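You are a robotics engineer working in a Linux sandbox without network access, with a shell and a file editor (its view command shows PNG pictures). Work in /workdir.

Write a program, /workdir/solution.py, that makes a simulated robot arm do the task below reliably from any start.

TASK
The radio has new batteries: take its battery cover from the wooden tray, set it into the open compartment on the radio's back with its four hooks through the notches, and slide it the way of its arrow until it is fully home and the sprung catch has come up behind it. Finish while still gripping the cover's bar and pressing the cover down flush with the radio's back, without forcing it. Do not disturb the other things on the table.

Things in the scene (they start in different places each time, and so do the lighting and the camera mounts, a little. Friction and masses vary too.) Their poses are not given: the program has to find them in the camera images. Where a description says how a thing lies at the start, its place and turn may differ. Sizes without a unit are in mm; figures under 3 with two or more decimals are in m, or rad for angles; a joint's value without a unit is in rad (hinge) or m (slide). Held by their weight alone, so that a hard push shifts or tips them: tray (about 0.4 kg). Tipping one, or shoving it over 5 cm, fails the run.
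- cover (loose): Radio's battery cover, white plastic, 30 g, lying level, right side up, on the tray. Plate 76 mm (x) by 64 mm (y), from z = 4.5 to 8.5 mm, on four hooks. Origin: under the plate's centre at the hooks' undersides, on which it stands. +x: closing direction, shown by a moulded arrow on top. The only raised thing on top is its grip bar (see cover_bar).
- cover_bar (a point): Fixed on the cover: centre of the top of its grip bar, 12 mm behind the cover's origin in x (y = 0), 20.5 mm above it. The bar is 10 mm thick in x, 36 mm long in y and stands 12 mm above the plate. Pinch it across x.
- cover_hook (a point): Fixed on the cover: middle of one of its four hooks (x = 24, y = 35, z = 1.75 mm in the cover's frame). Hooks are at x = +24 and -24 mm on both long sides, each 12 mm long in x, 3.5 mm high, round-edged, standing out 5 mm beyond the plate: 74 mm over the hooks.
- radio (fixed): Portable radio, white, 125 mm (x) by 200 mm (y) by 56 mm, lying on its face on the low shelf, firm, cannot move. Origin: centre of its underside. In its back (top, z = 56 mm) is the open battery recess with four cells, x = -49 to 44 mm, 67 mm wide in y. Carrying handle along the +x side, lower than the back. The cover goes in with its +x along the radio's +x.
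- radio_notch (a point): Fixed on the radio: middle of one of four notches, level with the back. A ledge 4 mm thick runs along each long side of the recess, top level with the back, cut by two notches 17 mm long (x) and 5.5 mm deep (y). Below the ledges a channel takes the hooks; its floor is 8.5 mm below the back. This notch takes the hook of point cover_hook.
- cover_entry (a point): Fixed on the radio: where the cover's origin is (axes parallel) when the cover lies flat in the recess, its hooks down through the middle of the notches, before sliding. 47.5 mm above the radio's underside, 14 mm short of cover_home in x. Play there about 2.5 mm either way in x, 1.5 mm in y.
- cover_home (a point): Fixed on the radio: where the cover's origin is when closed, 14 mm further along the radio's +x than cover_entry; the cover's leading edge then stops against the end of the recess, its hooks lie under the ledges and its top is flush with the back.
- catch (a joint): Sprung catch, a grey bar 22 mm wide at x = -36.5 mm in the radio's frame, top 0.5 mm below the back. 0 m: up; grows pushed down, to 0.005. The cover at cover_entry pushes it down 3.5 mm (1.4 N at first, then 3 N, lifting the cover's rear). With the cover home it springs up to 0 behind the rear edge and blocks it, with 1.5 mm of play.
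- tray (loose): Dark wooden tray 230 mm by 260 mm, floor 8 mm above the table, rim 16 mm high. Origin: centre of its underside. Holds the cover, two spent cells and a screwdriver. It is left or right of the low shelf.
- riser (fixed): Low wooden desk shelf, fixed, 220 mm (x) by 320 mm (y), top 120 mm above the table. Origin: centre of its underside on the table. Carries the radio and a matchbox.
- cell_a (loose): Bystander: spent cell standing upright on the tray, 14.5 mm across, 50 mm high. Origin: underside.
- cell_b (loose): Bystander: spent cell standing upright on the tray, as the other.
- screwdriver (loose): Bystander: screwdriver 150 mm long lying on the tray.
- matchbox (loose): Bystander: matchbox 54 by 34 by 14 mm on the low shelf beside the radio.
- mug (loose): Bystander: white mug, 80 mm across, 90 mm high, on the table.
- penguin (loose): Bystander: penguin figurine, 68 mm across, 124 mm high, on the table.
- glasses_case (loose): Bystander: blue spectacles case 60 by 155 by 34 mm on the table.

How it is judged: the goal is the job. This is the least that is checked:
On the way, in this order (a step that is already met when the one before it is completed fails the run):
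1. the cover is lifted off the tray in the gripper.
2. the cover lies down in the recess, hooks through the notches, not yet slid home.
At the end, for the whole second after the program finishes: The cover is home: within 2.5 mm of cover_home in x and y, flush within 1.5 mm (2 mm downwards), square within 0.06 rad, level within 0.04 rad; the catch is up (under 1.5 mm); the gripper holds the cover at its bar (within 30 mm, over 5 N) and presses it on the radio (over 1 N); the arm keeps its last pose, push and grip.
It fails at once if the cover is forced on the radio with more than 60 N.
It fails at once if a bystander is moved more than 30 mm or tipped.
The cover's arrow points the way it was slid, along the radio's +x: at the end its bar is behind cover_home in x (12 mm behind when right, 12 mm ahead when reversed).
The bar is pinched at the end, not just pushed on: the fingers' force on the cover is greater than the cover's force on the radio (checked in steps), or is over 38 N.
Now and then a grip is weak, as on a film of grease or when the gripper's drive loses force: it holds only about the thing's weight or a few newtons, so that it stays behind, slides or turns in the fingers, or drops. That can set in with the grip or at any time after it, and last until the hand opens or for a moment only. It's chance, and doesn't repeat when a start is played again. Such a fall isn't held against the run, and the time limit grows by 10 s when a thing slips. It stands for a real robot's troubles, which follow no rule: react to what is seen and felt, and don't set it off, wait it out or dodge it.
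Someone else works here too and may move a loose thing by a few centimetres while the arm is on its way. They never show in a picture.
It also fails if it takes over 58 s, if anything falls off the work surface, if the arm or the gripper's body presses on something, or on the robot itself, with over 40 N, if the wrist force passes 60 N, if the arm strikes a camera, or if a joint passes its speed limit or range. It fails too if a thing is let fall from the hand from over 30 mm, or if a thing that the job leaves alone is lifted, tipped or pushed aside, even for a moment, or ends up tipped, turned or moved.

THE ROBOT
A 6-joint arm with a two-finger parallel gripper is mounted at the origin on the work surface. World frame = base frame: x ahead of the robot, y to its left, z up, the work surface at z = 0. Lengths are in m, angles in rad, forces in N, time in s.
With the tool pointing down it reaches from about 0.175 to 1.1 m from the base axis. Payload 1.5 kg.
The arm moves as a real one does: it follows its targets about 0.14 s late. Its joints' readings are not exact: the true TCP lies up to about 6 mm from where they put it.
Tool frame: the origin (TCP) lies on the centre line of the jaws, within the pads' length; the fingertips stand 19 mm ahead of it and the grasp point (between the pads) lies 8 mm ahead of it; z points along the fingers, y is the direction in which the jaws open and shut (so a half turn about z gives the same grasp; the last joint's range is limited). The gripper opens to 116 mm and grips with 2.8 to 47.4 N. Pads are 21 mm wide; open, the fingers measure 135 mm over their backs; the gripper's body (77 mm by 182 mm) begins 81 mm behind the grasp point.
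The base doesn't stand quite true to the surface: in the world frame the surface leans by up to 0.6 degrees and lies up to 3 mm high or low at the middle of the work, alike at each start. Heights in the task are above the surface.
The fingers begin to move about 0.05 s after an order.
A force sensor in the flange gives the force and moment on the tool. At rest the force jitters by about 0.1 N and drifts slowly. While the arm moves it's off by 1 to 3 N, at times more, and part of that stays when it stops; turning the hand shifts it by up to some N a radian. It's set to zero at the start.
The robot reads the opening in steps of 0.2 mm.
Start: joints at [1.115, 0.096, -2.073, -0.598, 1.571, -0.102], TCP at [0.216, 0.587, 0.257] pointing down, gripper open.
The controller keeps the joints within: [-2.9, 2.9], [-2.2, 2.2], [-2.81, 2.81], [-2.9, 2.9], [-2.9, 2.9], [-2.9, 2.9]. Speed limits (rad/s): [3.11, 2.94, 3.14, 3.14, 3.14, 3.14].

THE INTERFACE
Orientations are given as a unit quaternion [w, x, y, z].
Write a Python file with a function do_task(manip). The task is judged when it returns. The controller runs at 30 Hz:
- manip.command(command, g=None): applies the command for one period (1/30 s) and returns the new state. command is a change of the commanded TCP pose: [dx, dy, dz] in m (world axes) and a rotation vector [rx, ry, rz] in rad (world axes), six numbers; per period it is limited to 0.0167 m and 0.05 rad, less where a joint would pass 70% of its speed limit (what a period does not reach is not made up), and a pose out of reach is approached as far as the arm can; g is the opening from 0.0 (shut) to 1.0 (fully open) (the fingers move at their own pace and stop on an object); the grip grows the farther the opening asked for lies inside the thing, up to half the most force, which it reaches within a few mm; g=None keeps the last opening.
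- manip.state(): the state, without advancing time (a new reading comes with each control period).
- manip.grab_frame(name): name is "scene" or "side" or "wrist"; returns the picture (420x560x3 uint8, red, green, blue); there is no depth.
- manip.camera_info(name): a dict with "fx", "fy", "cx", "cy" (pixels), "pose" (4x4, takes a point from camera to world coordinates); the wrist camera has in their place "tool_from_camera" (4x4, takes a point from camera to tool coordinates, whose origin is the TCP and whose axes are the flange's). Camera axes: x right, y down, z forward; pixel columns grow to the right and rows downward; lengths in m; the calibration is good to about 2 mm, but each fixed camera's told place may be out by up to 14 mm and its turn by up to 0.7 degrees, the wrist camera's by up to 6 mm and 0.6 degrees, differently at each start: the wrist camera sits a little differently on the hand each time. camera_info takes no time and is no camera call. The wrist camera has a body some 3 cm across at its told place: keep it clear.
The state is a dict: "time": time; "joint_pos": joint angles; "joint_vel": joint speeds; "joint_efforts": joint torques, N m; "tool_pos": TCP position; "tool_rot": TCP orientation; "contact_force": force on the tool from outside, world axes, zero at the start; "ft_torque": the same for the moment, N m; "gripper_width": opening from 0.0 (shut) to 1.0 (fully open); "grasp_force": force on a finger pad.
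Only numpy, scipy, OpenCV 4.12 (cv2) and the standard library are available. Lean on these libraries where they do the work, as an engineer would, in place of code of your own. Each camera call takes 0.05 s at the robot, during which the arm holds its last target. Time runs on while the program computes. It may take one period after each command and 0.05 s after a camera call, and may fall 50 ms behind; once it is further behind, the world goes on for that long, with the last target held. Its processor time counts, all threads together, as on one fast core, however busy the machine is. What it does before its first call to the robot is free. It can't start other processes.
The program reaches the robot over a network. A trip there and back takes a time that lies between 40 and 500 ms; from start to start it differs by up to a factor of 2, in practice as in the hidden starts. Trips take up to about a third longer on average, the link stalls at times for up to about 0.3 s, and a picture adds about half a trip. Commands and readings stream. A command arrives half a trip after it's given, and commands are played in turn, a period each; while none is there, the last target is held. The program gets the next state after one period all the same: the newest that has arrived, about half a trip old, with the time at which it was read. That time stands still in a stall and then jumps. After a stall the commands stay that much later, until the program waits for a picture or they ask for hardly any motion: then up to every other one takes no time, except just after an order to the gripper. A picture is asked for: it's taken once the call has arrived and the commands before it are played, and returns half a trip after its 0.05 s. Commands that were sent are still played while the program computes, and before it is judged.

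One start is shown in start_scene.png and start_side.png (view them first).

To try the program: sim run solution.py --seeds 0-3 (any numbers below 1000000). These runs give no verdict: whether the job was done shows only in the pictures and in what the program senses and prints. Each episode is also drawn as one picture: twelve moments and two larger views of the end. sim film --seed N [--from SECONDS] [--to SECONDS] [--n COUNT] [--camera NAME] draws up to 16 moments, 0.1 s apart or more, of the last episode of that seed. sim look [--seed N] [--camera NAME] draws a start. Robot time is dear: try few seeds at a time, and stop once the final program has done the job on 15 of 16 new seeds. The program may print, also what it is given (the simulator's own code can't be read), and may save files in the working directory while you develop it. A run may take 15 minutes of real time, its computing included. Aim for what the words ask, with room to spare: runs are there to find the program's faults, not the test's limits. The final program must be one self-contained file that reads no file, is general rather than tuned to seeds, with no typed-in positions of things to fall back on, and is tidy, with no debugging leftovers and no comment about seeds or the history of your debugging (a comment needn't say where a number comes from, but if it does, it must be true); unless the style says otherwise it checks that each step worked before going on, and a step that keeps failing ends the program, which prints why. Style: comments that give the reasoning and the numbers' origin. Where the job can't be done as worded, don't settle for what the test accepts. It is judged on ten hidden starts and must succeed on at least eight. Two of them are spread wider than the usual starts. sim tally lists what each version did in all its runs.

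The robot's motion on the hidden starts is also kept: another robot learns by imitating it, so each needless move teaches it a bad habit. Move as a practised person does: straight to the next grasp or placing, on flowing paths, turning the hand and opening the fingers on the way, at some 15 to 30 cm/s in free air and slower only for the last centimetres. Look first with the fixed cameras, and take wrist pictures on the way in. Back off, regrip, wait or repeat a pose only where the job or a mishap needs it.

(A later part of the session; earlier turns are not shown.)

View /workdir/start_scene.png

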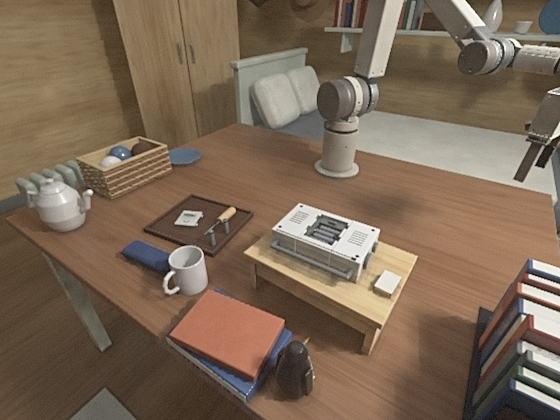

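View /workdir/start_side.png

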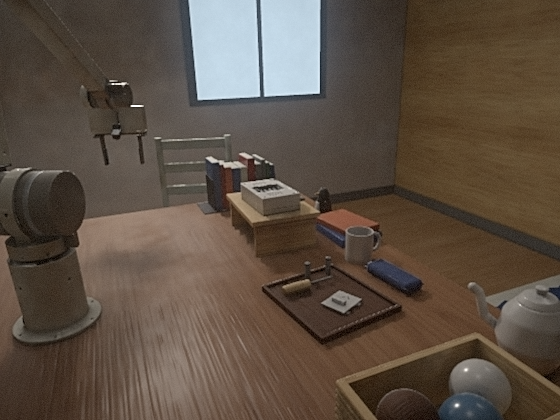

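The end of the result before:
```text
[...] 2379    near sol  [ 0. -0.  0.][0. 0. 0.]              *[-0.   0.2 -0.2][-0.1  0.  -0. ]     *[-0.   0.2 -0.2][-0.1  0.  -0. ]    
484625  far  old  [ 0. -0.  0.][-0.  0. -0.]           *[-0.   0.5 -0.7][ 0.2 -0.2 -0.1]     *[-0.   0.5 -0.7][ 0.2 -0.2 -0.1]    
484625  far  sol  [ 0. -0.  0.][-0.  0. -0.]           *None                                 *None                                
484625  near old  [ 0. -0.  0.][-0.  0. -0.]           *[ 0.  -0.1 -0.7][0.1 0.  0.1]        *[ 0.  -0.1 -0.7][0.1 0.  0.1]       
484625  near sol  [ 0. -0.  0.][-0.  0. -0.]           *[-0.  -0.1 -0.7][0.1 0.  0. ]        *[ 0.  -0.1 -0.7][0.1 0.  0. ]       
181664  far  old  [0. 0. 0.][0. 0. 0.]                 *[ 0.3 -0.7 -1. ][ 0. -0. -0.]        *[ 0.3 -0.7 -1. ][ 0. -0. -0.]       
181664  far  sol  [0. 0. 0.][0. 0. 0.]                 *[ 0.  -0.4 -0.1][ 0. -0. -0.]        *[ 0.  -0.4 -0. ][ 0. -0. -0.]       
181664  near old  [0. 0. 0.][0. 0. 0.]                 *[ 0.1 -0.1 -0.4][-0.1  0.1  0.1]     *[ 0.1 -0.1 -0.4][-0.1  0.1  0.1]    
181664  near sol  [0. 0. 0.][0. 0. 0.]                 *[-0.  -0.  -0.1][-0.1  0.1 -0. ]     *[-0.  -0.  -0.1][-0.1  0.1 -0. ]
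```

```bash
cd /workdir && sim run solution.py --seeds 4000-4007 2>&1 | grep -v drawn
```

```text
seed 4000: ran (18.38 s, 0.73 s of it while the program computed)
  peaks (forces smoothed over 0.04 s; joint_speed as a share of its limit): {'wrist_N': 20.16, 'joint_speed': 0.33}
  printed:
    the cover is home
seed 4001: ran (19.67 s, 1.1 s of it while the program computed)
  peaks (forces smoothed over 0.04 s; joint_speed as a share of its limit): {'wrist_N': 22.29, 'joint_speed': 0.25}
  printed:
    the cover has shifted in the fingers
    the cover has shifted in the fingers
    the cover is home
seed 4002: ran (21.24 s, 0.69 s of it while the program computed)
  peaks (forces smoothed over 0.04 s; joint_speed as a share of its limit): {'wrist_N': 20.87, 'joint_speed': 0.36}
  printed:
    the cover is home
seed 4003: ran (19.62 s, 0.73 s of it while the program computed)
  peaks (forces smoothed over 0.04 s; joint_speed as a share of its limit): {'wrist_N': 21.81, 'joint_speed': 0.27}
  printed:
    the cover is home
seed 4004: ran (22.29 s, 0.68 s of it while the program computed)
  peaks (forces smoothed over 0.04 s; joint_speed as a share of its limit): {'wrist_N': 18.15, 'joint_speed': 0.33}
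  printed:
    the cover is home
seed 4005: ran (22.57 s, 0.73 s of it while the program computed)
  peaks (forces smoothed over 0.04 s; joint_speed as a share of its limit): {'wrist_N': 21.77, 'joint_speed': 0.31}
  printed:
    weak grip: gripping afresh
    the cover is home
seed 4006: ran (20.62 s, 0.69 s of it while the program computed)
  peaks (forces smoothed over 0.04 s; joint_speed as a share of its limit): {'wrist_N': 24.71, 'joint_speed': 0.31}
  printed:
    weak grip: gripping afresh
    the cover is home
seed 4007: ran (20.72 s, 0.82 s of it while the program computed)
  peaks (forces smoothed over 0.04 s; joint_speed as a share of its limit): {'wrist_N': 19.96, 'joint_speed': 0.32}
  printed:
    the cover has shifted in the fingers
    the cover is home
8 run
```

```bash
cd /workdir && sim film --seed 4001 --from 6 --to 15 --n 16 --camera wrist; sim film --seed 4007 --from 6.5 --to 15.5 --n 16 --camera wrist; python3 - <<'E'
import cv2,glob,numpy as np
ps=sorted(glob.glob('pics/part_*_400[17].png')); print(ps)
cv2.imwrite('m.png',np.vstack([cv2.imread(p) for p in ps]))
E
```

View /workdir/m.png

```text
picture: /workdir/pics/part_3_4001.png
picture: /workdir/pics/part_4_4007.png
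['pics/part_3_4001.png', 'pics/part_4_4007.png']
```

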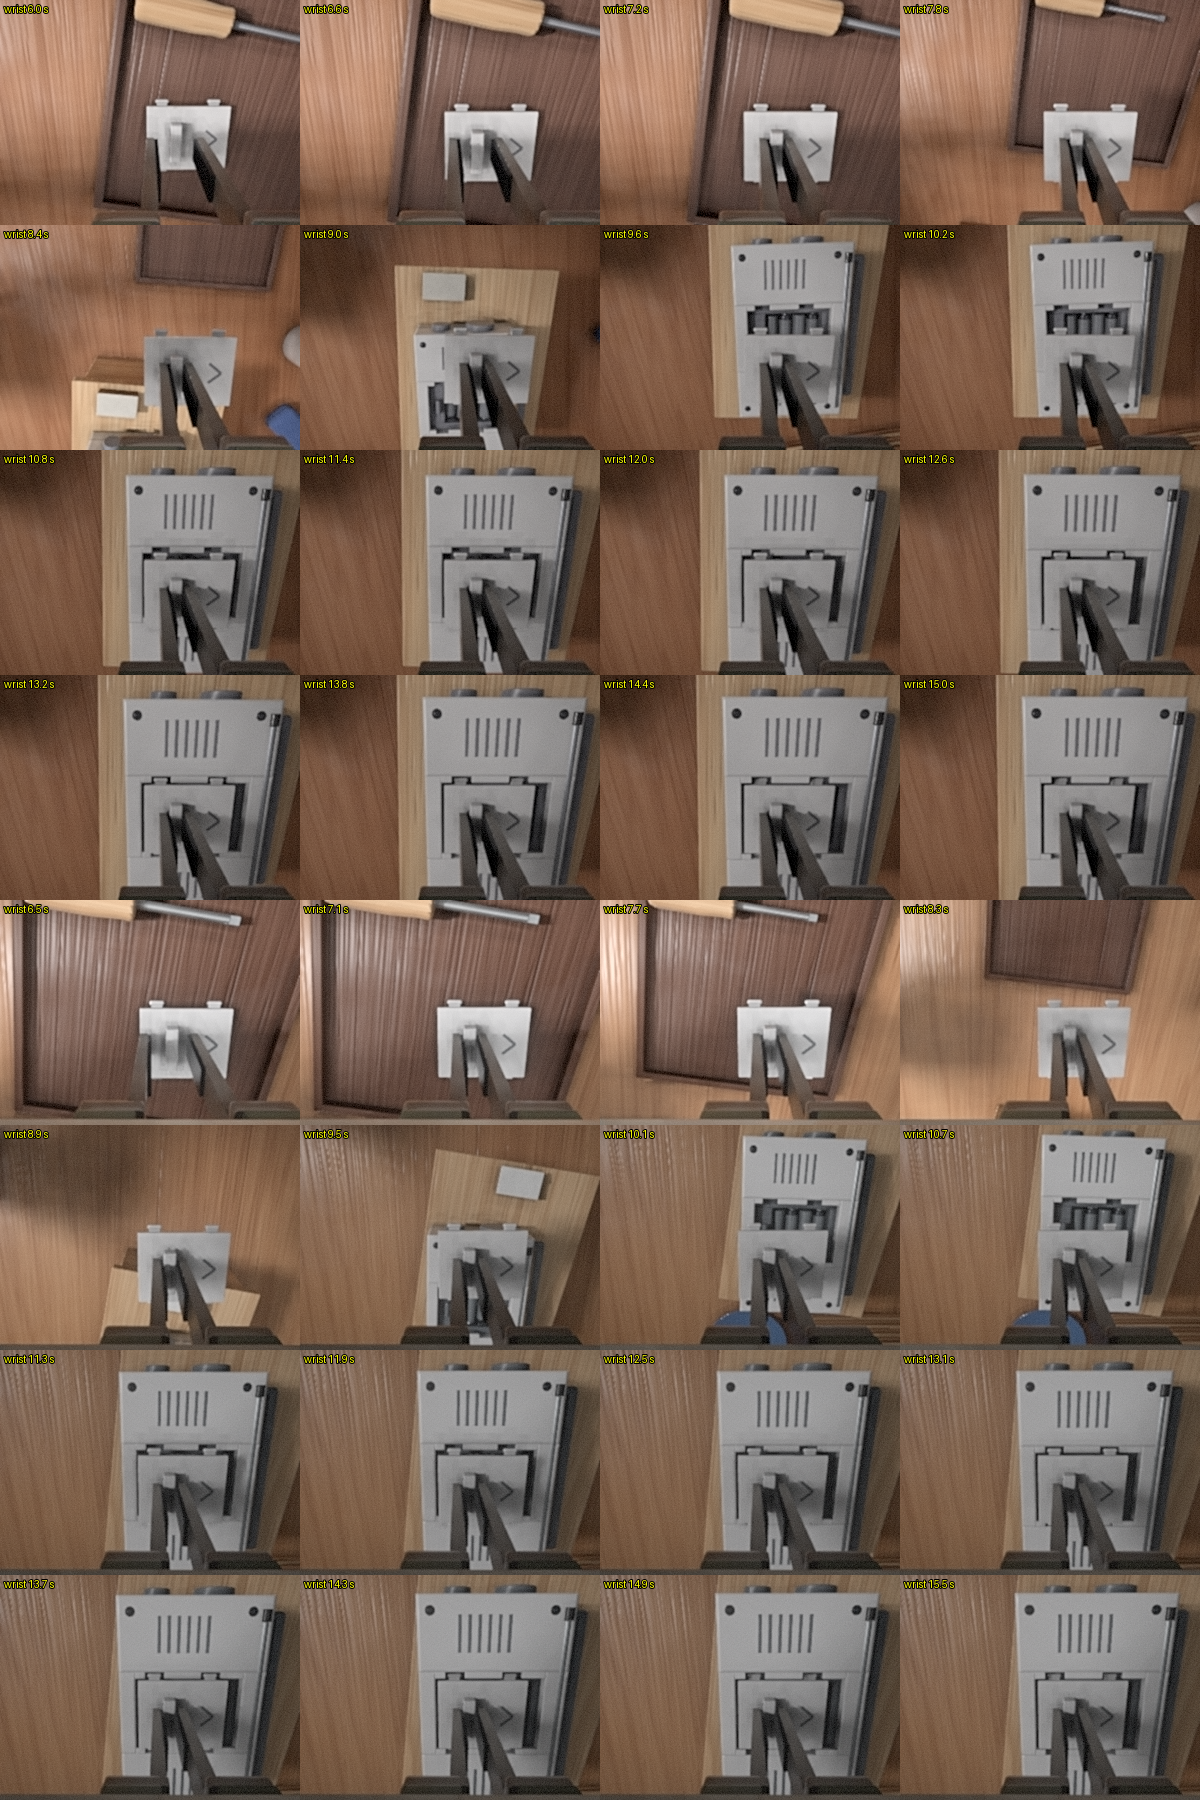

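```bash
cd /workdir && sim run solution.py --seeds 4008-4015 2>&1 | grep -v drawn; sim tally | tail -8; python3 - <<'E'
import cv2,glob,numpy as np
ims=[]
for s in range(4000,4016):
    p=glob.glob(f'pics/film_*_{s}.png')[0]; im=cv2.imread(p)[675:1125,130:580].copy()
    cv2.putText(im,str(s),(5,40),0,0.8,(0,255,255),2); ims.append(im)
cv2.imwrite('m.png',np.vstack([np.hstack(ims[i:i+4]) for i in range(0,16,4)]))
E
```

View /workdir/m.png

```text
seed 4008: ran (22.5 s, 0.58 s of it while the program computed)
  peaks (forces smoothed over 0.04 s; joint_speed as a share of its limit): {'wrist_N': 16.72, 'joint_speed': 0.35}
  printed:
    the cover is home
seed 4009: ran (20.19 s, 0.75 s of it while the program computed)
  peaks (forces smoothed over 0.04 s; joint_speed as a share of its limit): {'wrist_N': 17.14, 'joint_speed': 0.39}
  printed:
    weak grip: gripping afresh
    the cover is home
seed 4010: ran (10.94 s, 1.25 s of it while the program computed)
  peaks (forces smoothed over 0.04 s; joint_speed as a share of its limit): {'wrist_N': 1.49, 'joint_speed': 0.18}
  printed:
    the cover is not in sight: looking from higher up
    the cover is not in sight: looking from higher up
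    the cover is not in sight: looking from higher up
    the cover is not in sight: looking from higher up
    the cover is not in sight: looking from higher up
    the cover is not in sight: looking from higher up
    stopped: the hand cannot be brought over the cover's bar
seed 4011: ran (20.7 s, 0.72 s of it while the program computed)
  peaks (forces smoothed over 0.04 s; joint_speed as a share of its limit): {'wrist_N': 21.9, 'joint_speed': 0.36}
  printed:
    the cover is home
seed 4012: ran (22.65 s, 0.87 s of it while the program computed)
  peaks (forces smoothed over 0.04 s; joint_speed as a share of its limit): {'wrist_N': 20.21, 'joint_speed': 0.23}
  printed:
    the cover is home
seed 4013: ran (23.6 s, 0.68 s of it while the program computed)
  peaks (forces smoothed over 0.04 s; joint_speed as a share of its limit): {'wrist_N': 17.9, 'joint_speed': 0.21}
  printed:
    weak grip: gripping afresh
    the cover is home
seed 4014: ran (26.18 s, 0.57 s of it while the program computed)
  peaks (forces smoothed over 0.04 s; joint_speed as a share of its limit): {'wrist_N': 22.45, 'joint_speed': 0.29}
  printed:
    weak grip: gripping afresh
    the cover is home
seed 4015: ran (22.62 s, 0.64 s of it while the program computed)
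  peaks (forces smoothed over 0.04 s; joint_speed as a share of its limit): {'wrist_N': 22.77, 'joint_speed': 0.28}
  printed:
    the cover has shifted in the fingers
    the cover is home
8 run
version 27, dev_midweak.py: 1 runs, on seeds 11; peak wrist force 35 N, highest fall 0 mm, largest shift of a thing to be left alone 0 mm
version 28, solution.py: 10 runs, on seeds 2000-2009; peak wrist force 24 N, highest fall 0 mm, largest shift of a thing to be left alone 0 mm
version 29, dev.py: 1 runs, on seeds 2005; peak wrist force 20 N, highest fall 0 mm, largest shift of a thing to be left alone 0 mm
version 30, dev_pickweak.py: 1 runs, on seeds 2005; peak wrist force 20 N, highest fall 0 mm, largest shift of a thing to be left alone 0 mm
version 31, dev_pickweak.py: 1 runs, on seeds 2005; peak wrist force 20 N, highest fall 0 mm, largest shift of a thing to be left alone 0 mm
version 32, solution.py: 8 runs, on seeds 3000-3007; peak wrist force 27 N, highest fall 0 mm, largest shift of a thing to be left alone 0 mm
version 33, dev.py: 2 runs, on seeds 3002,3004; peak wrist force 25 N, highest fall 0 mm, largest shift of a thing to be left alone 0 mm
version 34, solution.py as it stands: 16 runs, on seeds 4000-4015; peak wrist force 25 N, highest fall 0 mm, largest shift of a thing to be left alone 0 mm
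```

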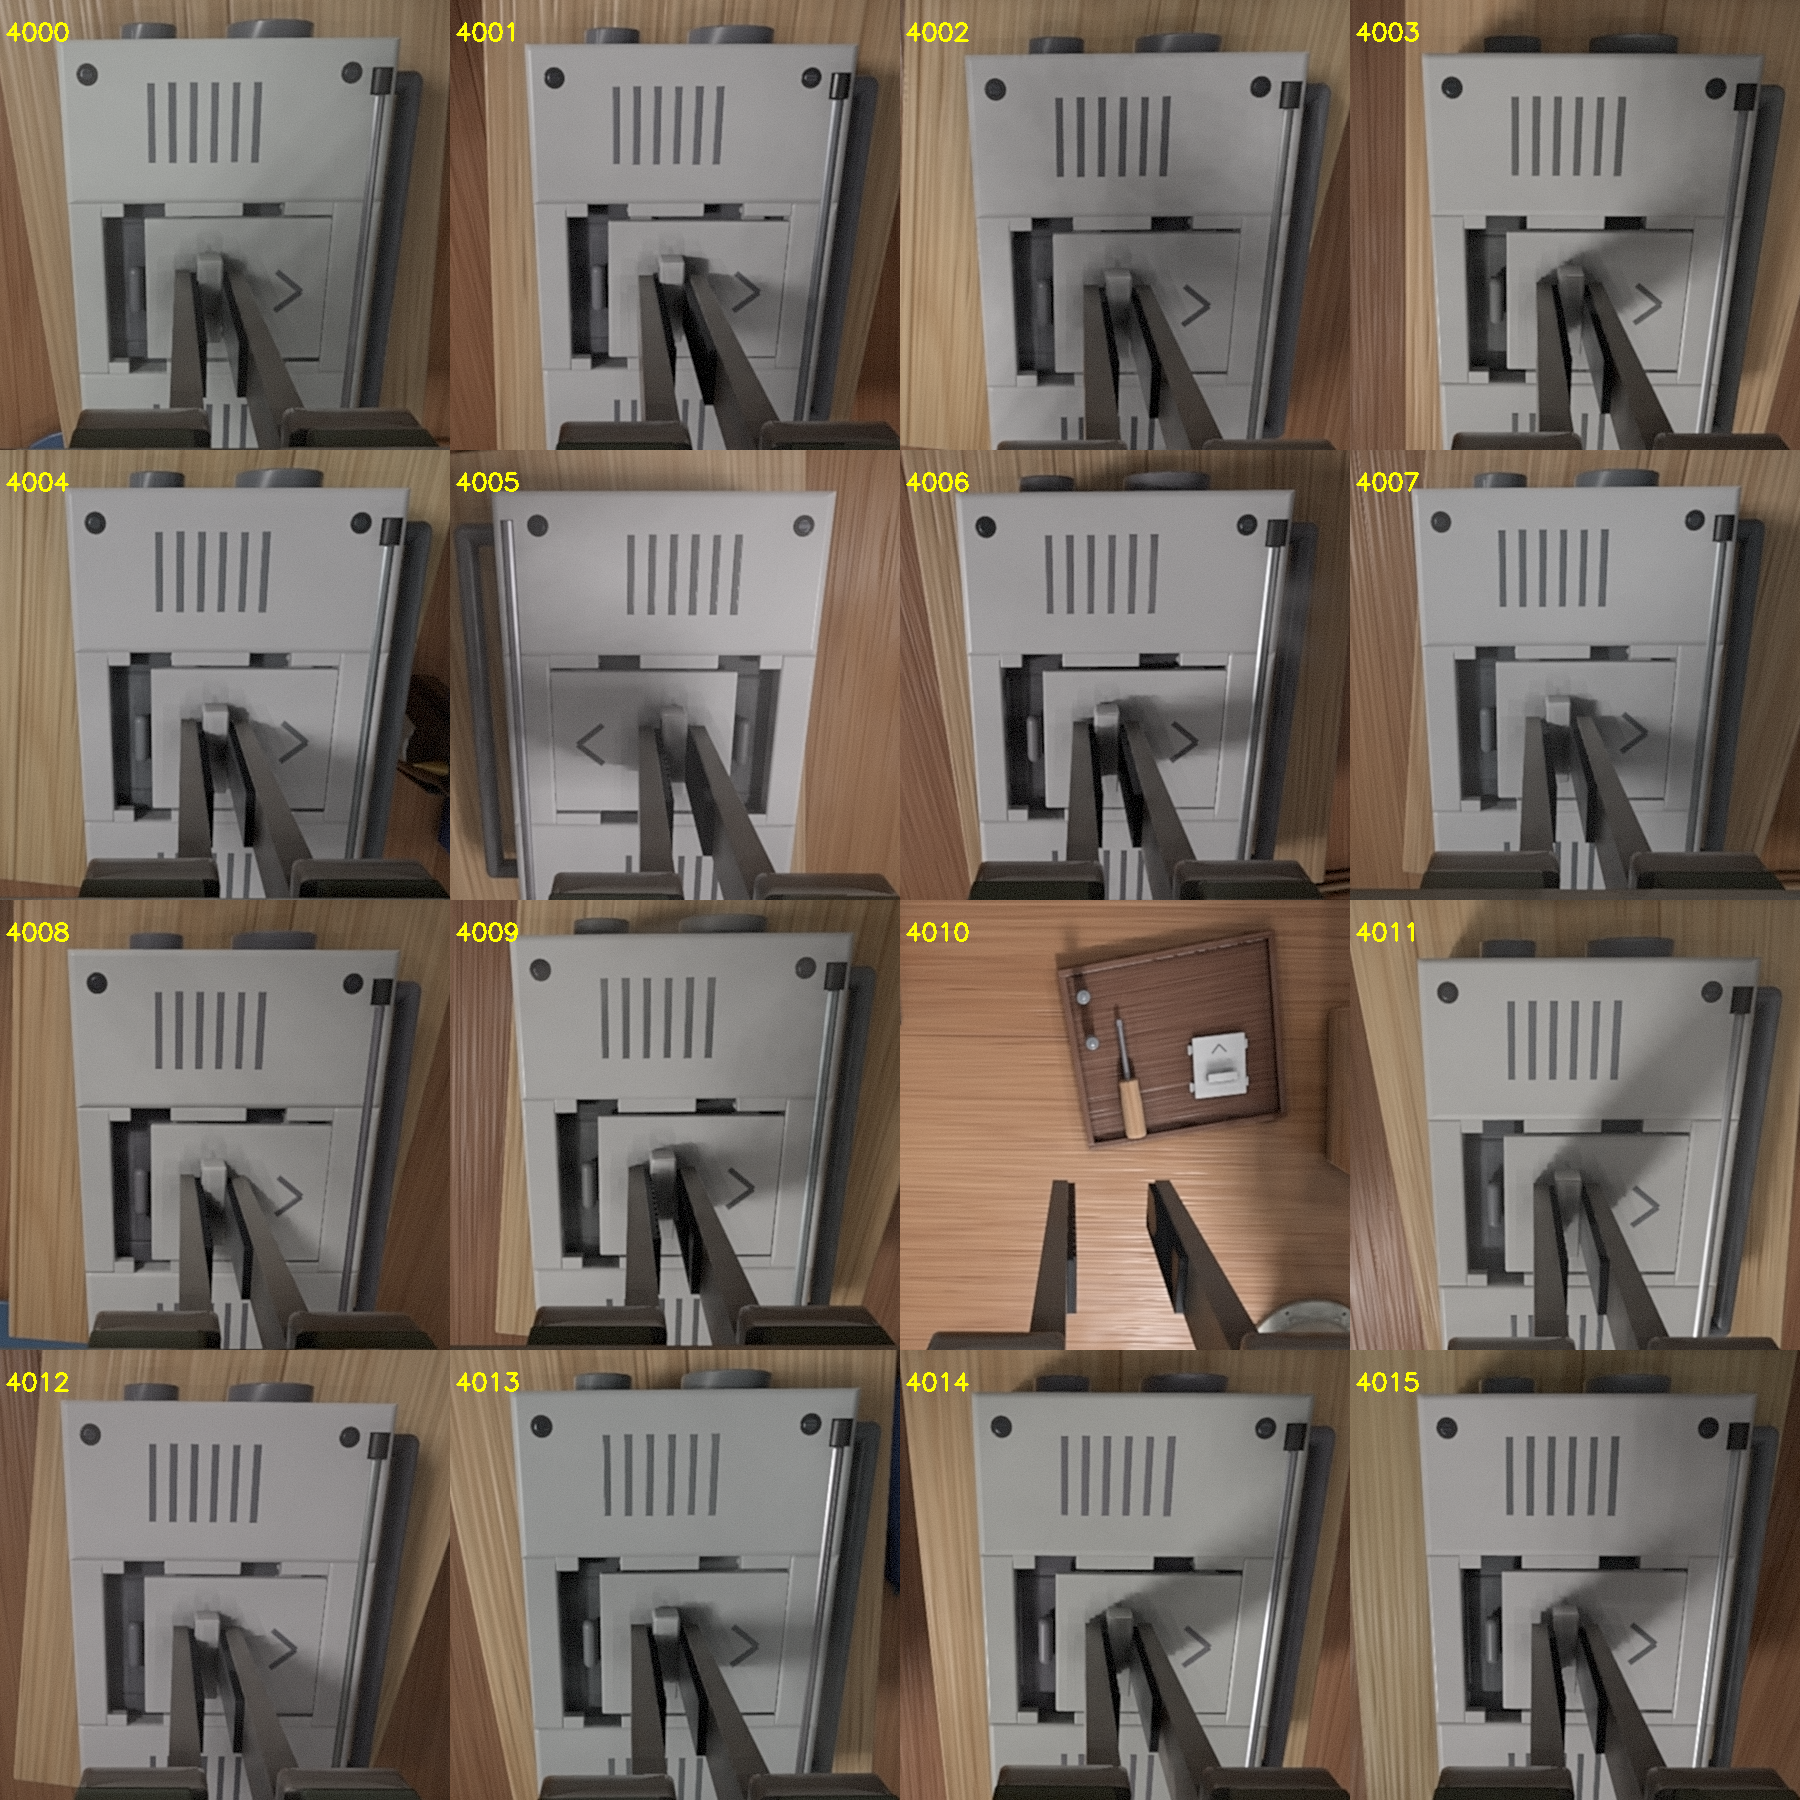

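```bash
cd /workdir && sim film --seed 4010 --from 0 --to 10.9 --n 12 --camera wrist; sim look --seed 4010 --camera scene; sim look --seed 4010 --camera side; ls -t pics | head -4; ls *.py
```

```text
picture: /workdir/pics/part_5_4010.png
picture: /workdir/pics/look_134.png
picture: /workdir/pics/look_135.png
look_135.png
look_134.png
part_5_4010.png
film_97_4015.png
an.py
an2.py
an3.py
an4.py
an5.py
an6.py
ba.py
ba2.py
ch.py
ch2.py
coarse.py
dbg.py
dev.py
dev_edge.py
dev_endweak.py
dev_hover.py
dev_jamx.py
dev_jamy.py
dev_midweak.py
dev_pickweak.py
dev_radio.py
dev_shelf.py
dev_slid.py
dev_stay.py
dev_stuck.py
dev_table.py
ed.py
fing.py
fit.py
inj.py
jt.py
mont.py
old_sol.py
part1.py
part2.py
pl.py
probe0.py
probe1.py
seatz.py
solution.py
t1.py
tail.py
u.py
```

View /workdir/pics/part_5_4010.png

View /workdir/pics/film_97_4010.png

```bash
cd /workdir && cat coarse.py t1.py | head -80; ls d | head -100; python3 -c "
import cv2;print(cv2.imread('pics/look_134.png').shape)"
```

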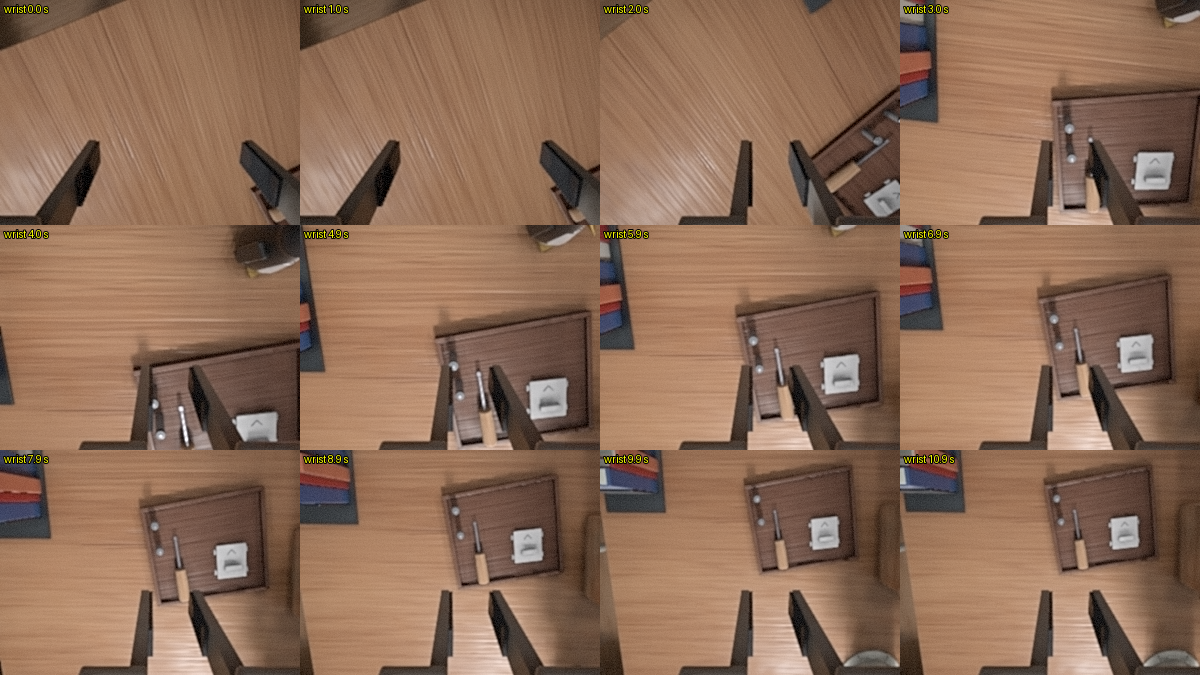

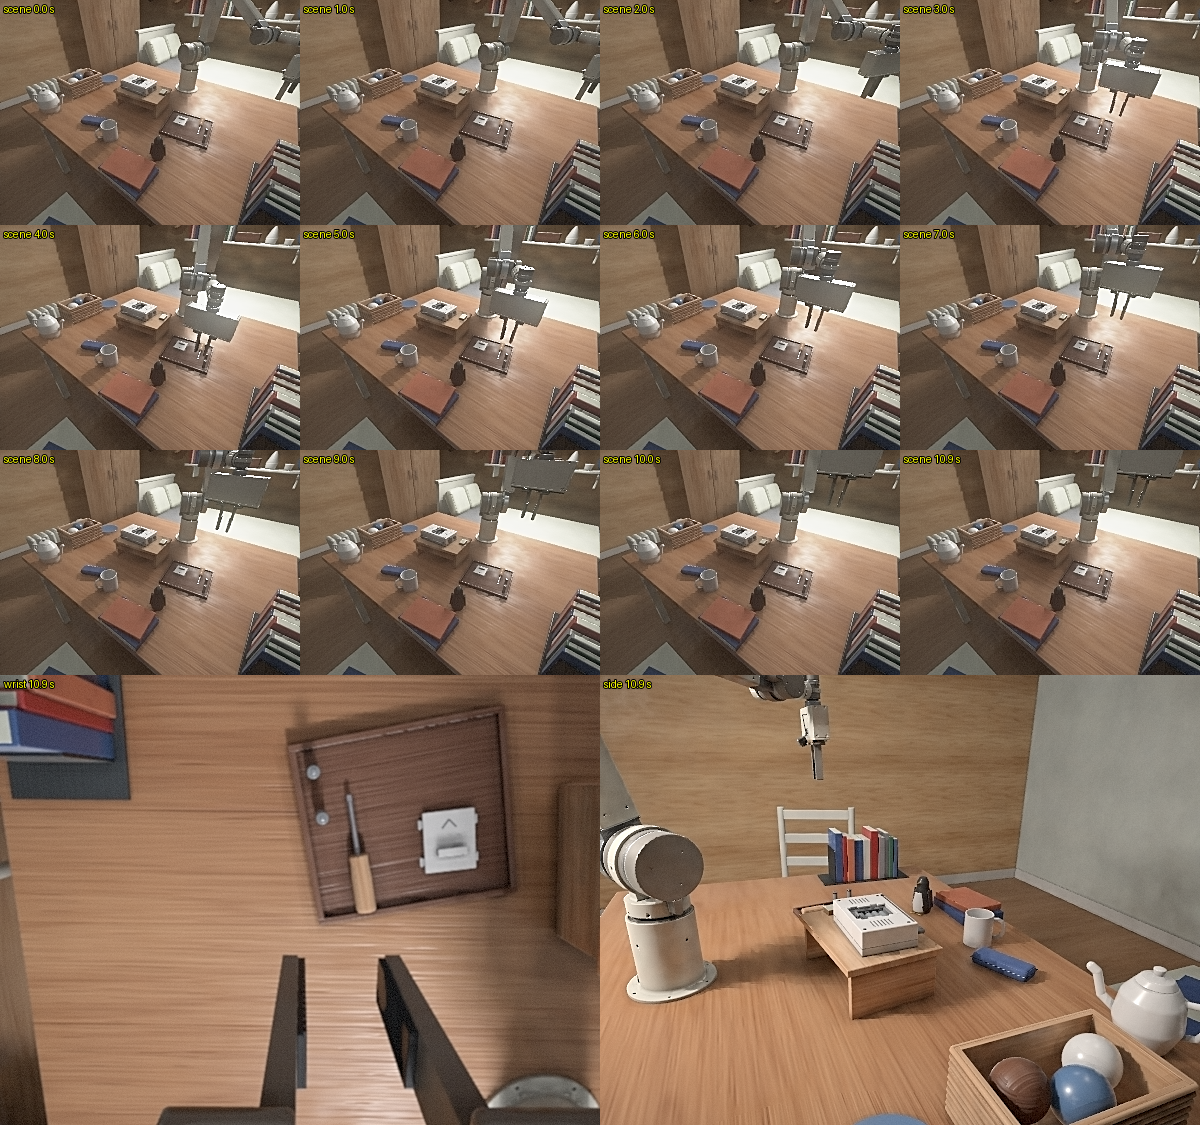

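```text
from u import *
import time
RES=0.004
X0,Y0,NX,NY=0.1,0.7,220,350
def tmpl(layers,half,yaw):
    n=int(np.hypot(*half)/RES)+1
    S=4
    g=(np.arange((2*n+1)*S)+0.5)/S-0.5-n
    X,Y=np.meshgrid(g*RES,-g*RES)
    c,s=np.cos(yaw),np.sin(yaw)
    x,y=c*X+s*Y,-s*X+c*Y
    t=np.zeros_like(x); m=(abs(x)<half[0])&(abs(y)<half[1])
    for (x0,x1,hy,v) in layers: t[(x>x0)&(x<x1)&(abs(y)<hy)]=v
    t=cv2.resize(t.astype('f4'),None,fx=1/S,fy=1/S,interpolation=cv2.INTER_AREA)
    m=cv2.resize(m.astype('f4'),None,fx=1/S,fy=1/S,interpolation=cv2.INTER_AREA)
    t=(t-(t*m).sum()/m.sum())*m
    return t/np.linalg.norm(t),m
YAWS=np.radians(np.arange(-90,90,10))
RAD=[tmpl([(-.0625,.0625,.1,1),(-.0465,.0465,.035,0)],(.075,.112),y) for y in YAWS]
COV=[tmpl([(-.038,.038,.033,1)],(.062,.056),y) for y in YAWS]
def score(img,info,z,T):
    g=img.min(2).astype('f4')
    o=ortho(g,info,z,X0,Y0,RES,NX,NY)
    out=[]
    for t,m in T:
        f=lambda a,k: cv2.filter2D(a,-1,k)
        var=f(o*o,m)-f(o,m)**2/m.sum()
        out.append(f(o,t)/np.sqrt(np.maximum(var,0)+m.sum()*10**2))
    return np.array(out)
def peaks(S,n=3):
    b=S.max(0); r=[]
    for _ in range(n):
        v,u=np.unravel_index(b.argmax(),b.shape); r.append((round(X0+u*RES,3),round(Y0-v*RES,3),round(np.degrees(YAWS[S[:,v,u].argmax()])),round(float(b[v,u]),2))); cv2.circle(b,(u,v),15,-1,-1)
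    return r
if __name__=='__main__':
  np.set_printoptions(legacy='1.25')
  for i in range(16):
    d=load(i); t=time.time()
    for nm,z,T in (('radio',.176,RAD),('cover',.0165,COV)):
        print(i,nm,*[peaks(score(d[c],d[c+'_info'],z,T),2) for c in('scene','side')])
  print(time.time()-t)
import pickle,time,sys
from part1 import *
import part1
np.set_printoptions(precision=2,suppress=True,linewidth=170)
def tool(s):
    T=pose(s['tool_pos']);T[:3,:3]=Rotation.from_quat(np.roll(s['tool_rot'],-1)).as_matrix();return T
def sh(T): return 'None' if T is None else f"{T[:3,3]*1e3} {np.degrees(Rotation.from_matrix(T[:3,:3]).as_rotvec())}"
def draw(v,T,E):
    im=cv2.resize((v.image*(.7+.3*v.clear[...,None])).astype('u1'),None,fx=2,fy=2,interpolation=cv2.INTER_CUBIC)
    for T,E in zip(T,E):
        if T is None: continue
        _,_,o,f,vis=v.find_edges(T,E,2)
        for p,g,w in zip(v.project(T,E[:,:3]),f&(abs(o)<1),vis): cv2.circle(im,tuple(int(x) for x in p*2+.5),1,(0,255,0) if g else (255,0,0) if w else (0,0,255),-1)
    return im[:,:,::-1]
if __name__=='__main__':
  for i in range(16):
    d=pickle.load(open(f'd/a{i}.pkl','rb'));t=time.process_time()
    V=[View(d[c],d[c+'_info'],d[c+'_info']['pose']) for c in('scene','side')]
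    r=locate_roughly(V,RADIO_BANK,.176);c=locate_roughly(V,COVER_BANK,.0165,on_dark_ground)
    dist=lambda L:[(round(float(s),2),T[:2,3]) for s,T in L if s==L[0][0] or np.linalg.norm(T[:2,3]-L[0][1][:2,3])>.07][:2]
    print(i,dist(r),dist(c),round(time.process_time()-t,2))
  ims=[]
  for s in (0,1,9):
    pics,log,info=pickle.load(open(f'd/p{s}.pkl','rb'));P={p[0]:p for p in pics};TC=info['tool_from_camera']
    t=tool(P['start'][3]);v=View(P['start'][1],info,t@TC);C=calibrate_mount(v,t,.1159)
    print(s,'mount',sh(C@inv(TC)),v.agreement(t@TC@inv(C),pad_edges(.1159)))
    print('   any',sh(inv(v.fit(t@TC@inv(C),lambda e:pad_edges(.1159),(2,2),ANY))@t))
    ims.append(draw(v,[t@TC@inv(C)],[pad_edges(.1159)]))
    for tag in ('c26','c15','c08','r30','r25','r215'):
        t=tool(P[tag][3]);v=View(P[tag][1],info,t@C);t0=time.process_time()
        for sd in(1,-1):v.hide(t,finger_corners(.0405,sd))
        if tag[0]=='c':
            T=find_cover(v,np.r_[t[:2,3],.008],.1);print(tag,sh(T),T is not None and np.array(cover_agreement(v,T)),round(time.process_time()-t0,2))
            if tag=='c08' and T is not None: ims.append(draw(v,[T],[cover_edges(v.eye(T))]))
        else:
            y=np.arctan2(t[1,1],t[0,1])+np.radians(np.arange(-12,13,3))
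            T=find_radio(v,pose(np.r_[t[:2,3],.12]),.06,np.r_[y,y+np.pi]);print(tag,sh(T),T is not None and v.agreement(T,RADIO_MARKS),round(time.process_time()-t0,2))
  cv2.imwrite('m.png',np.vstack([np.hstack(ims[:2]),np.hstack(ims[-2:])]))
T0.npy
a0.pkl
a1.pkl
a10.pkl
a11.pkl
a12.pkl
a13.pkl
a14.pkl
a15.pkl
a2.pkl
a3.pkl
a4.pkl
a5.pkl
a6.pkl
a7.pkl
a8.pkl
a9.pkl
h_331802.pkl
h_73013.pkl
p0.pkl
p1.pkl
p9.pkl
r_181664.pkl
r_192189.pkl
r_2379.pkl
r_331802.pkl
r_358433.pkl
r_42091.pkl
r_484625.pkl
r_541327.pkl
r_581180.pkl
r_613174.pkl
r_73013.pkl
r_893644.pkl
r_924173.pkl
r_980512.pkl
r_994497.pkl
(420, 560, 3)
```

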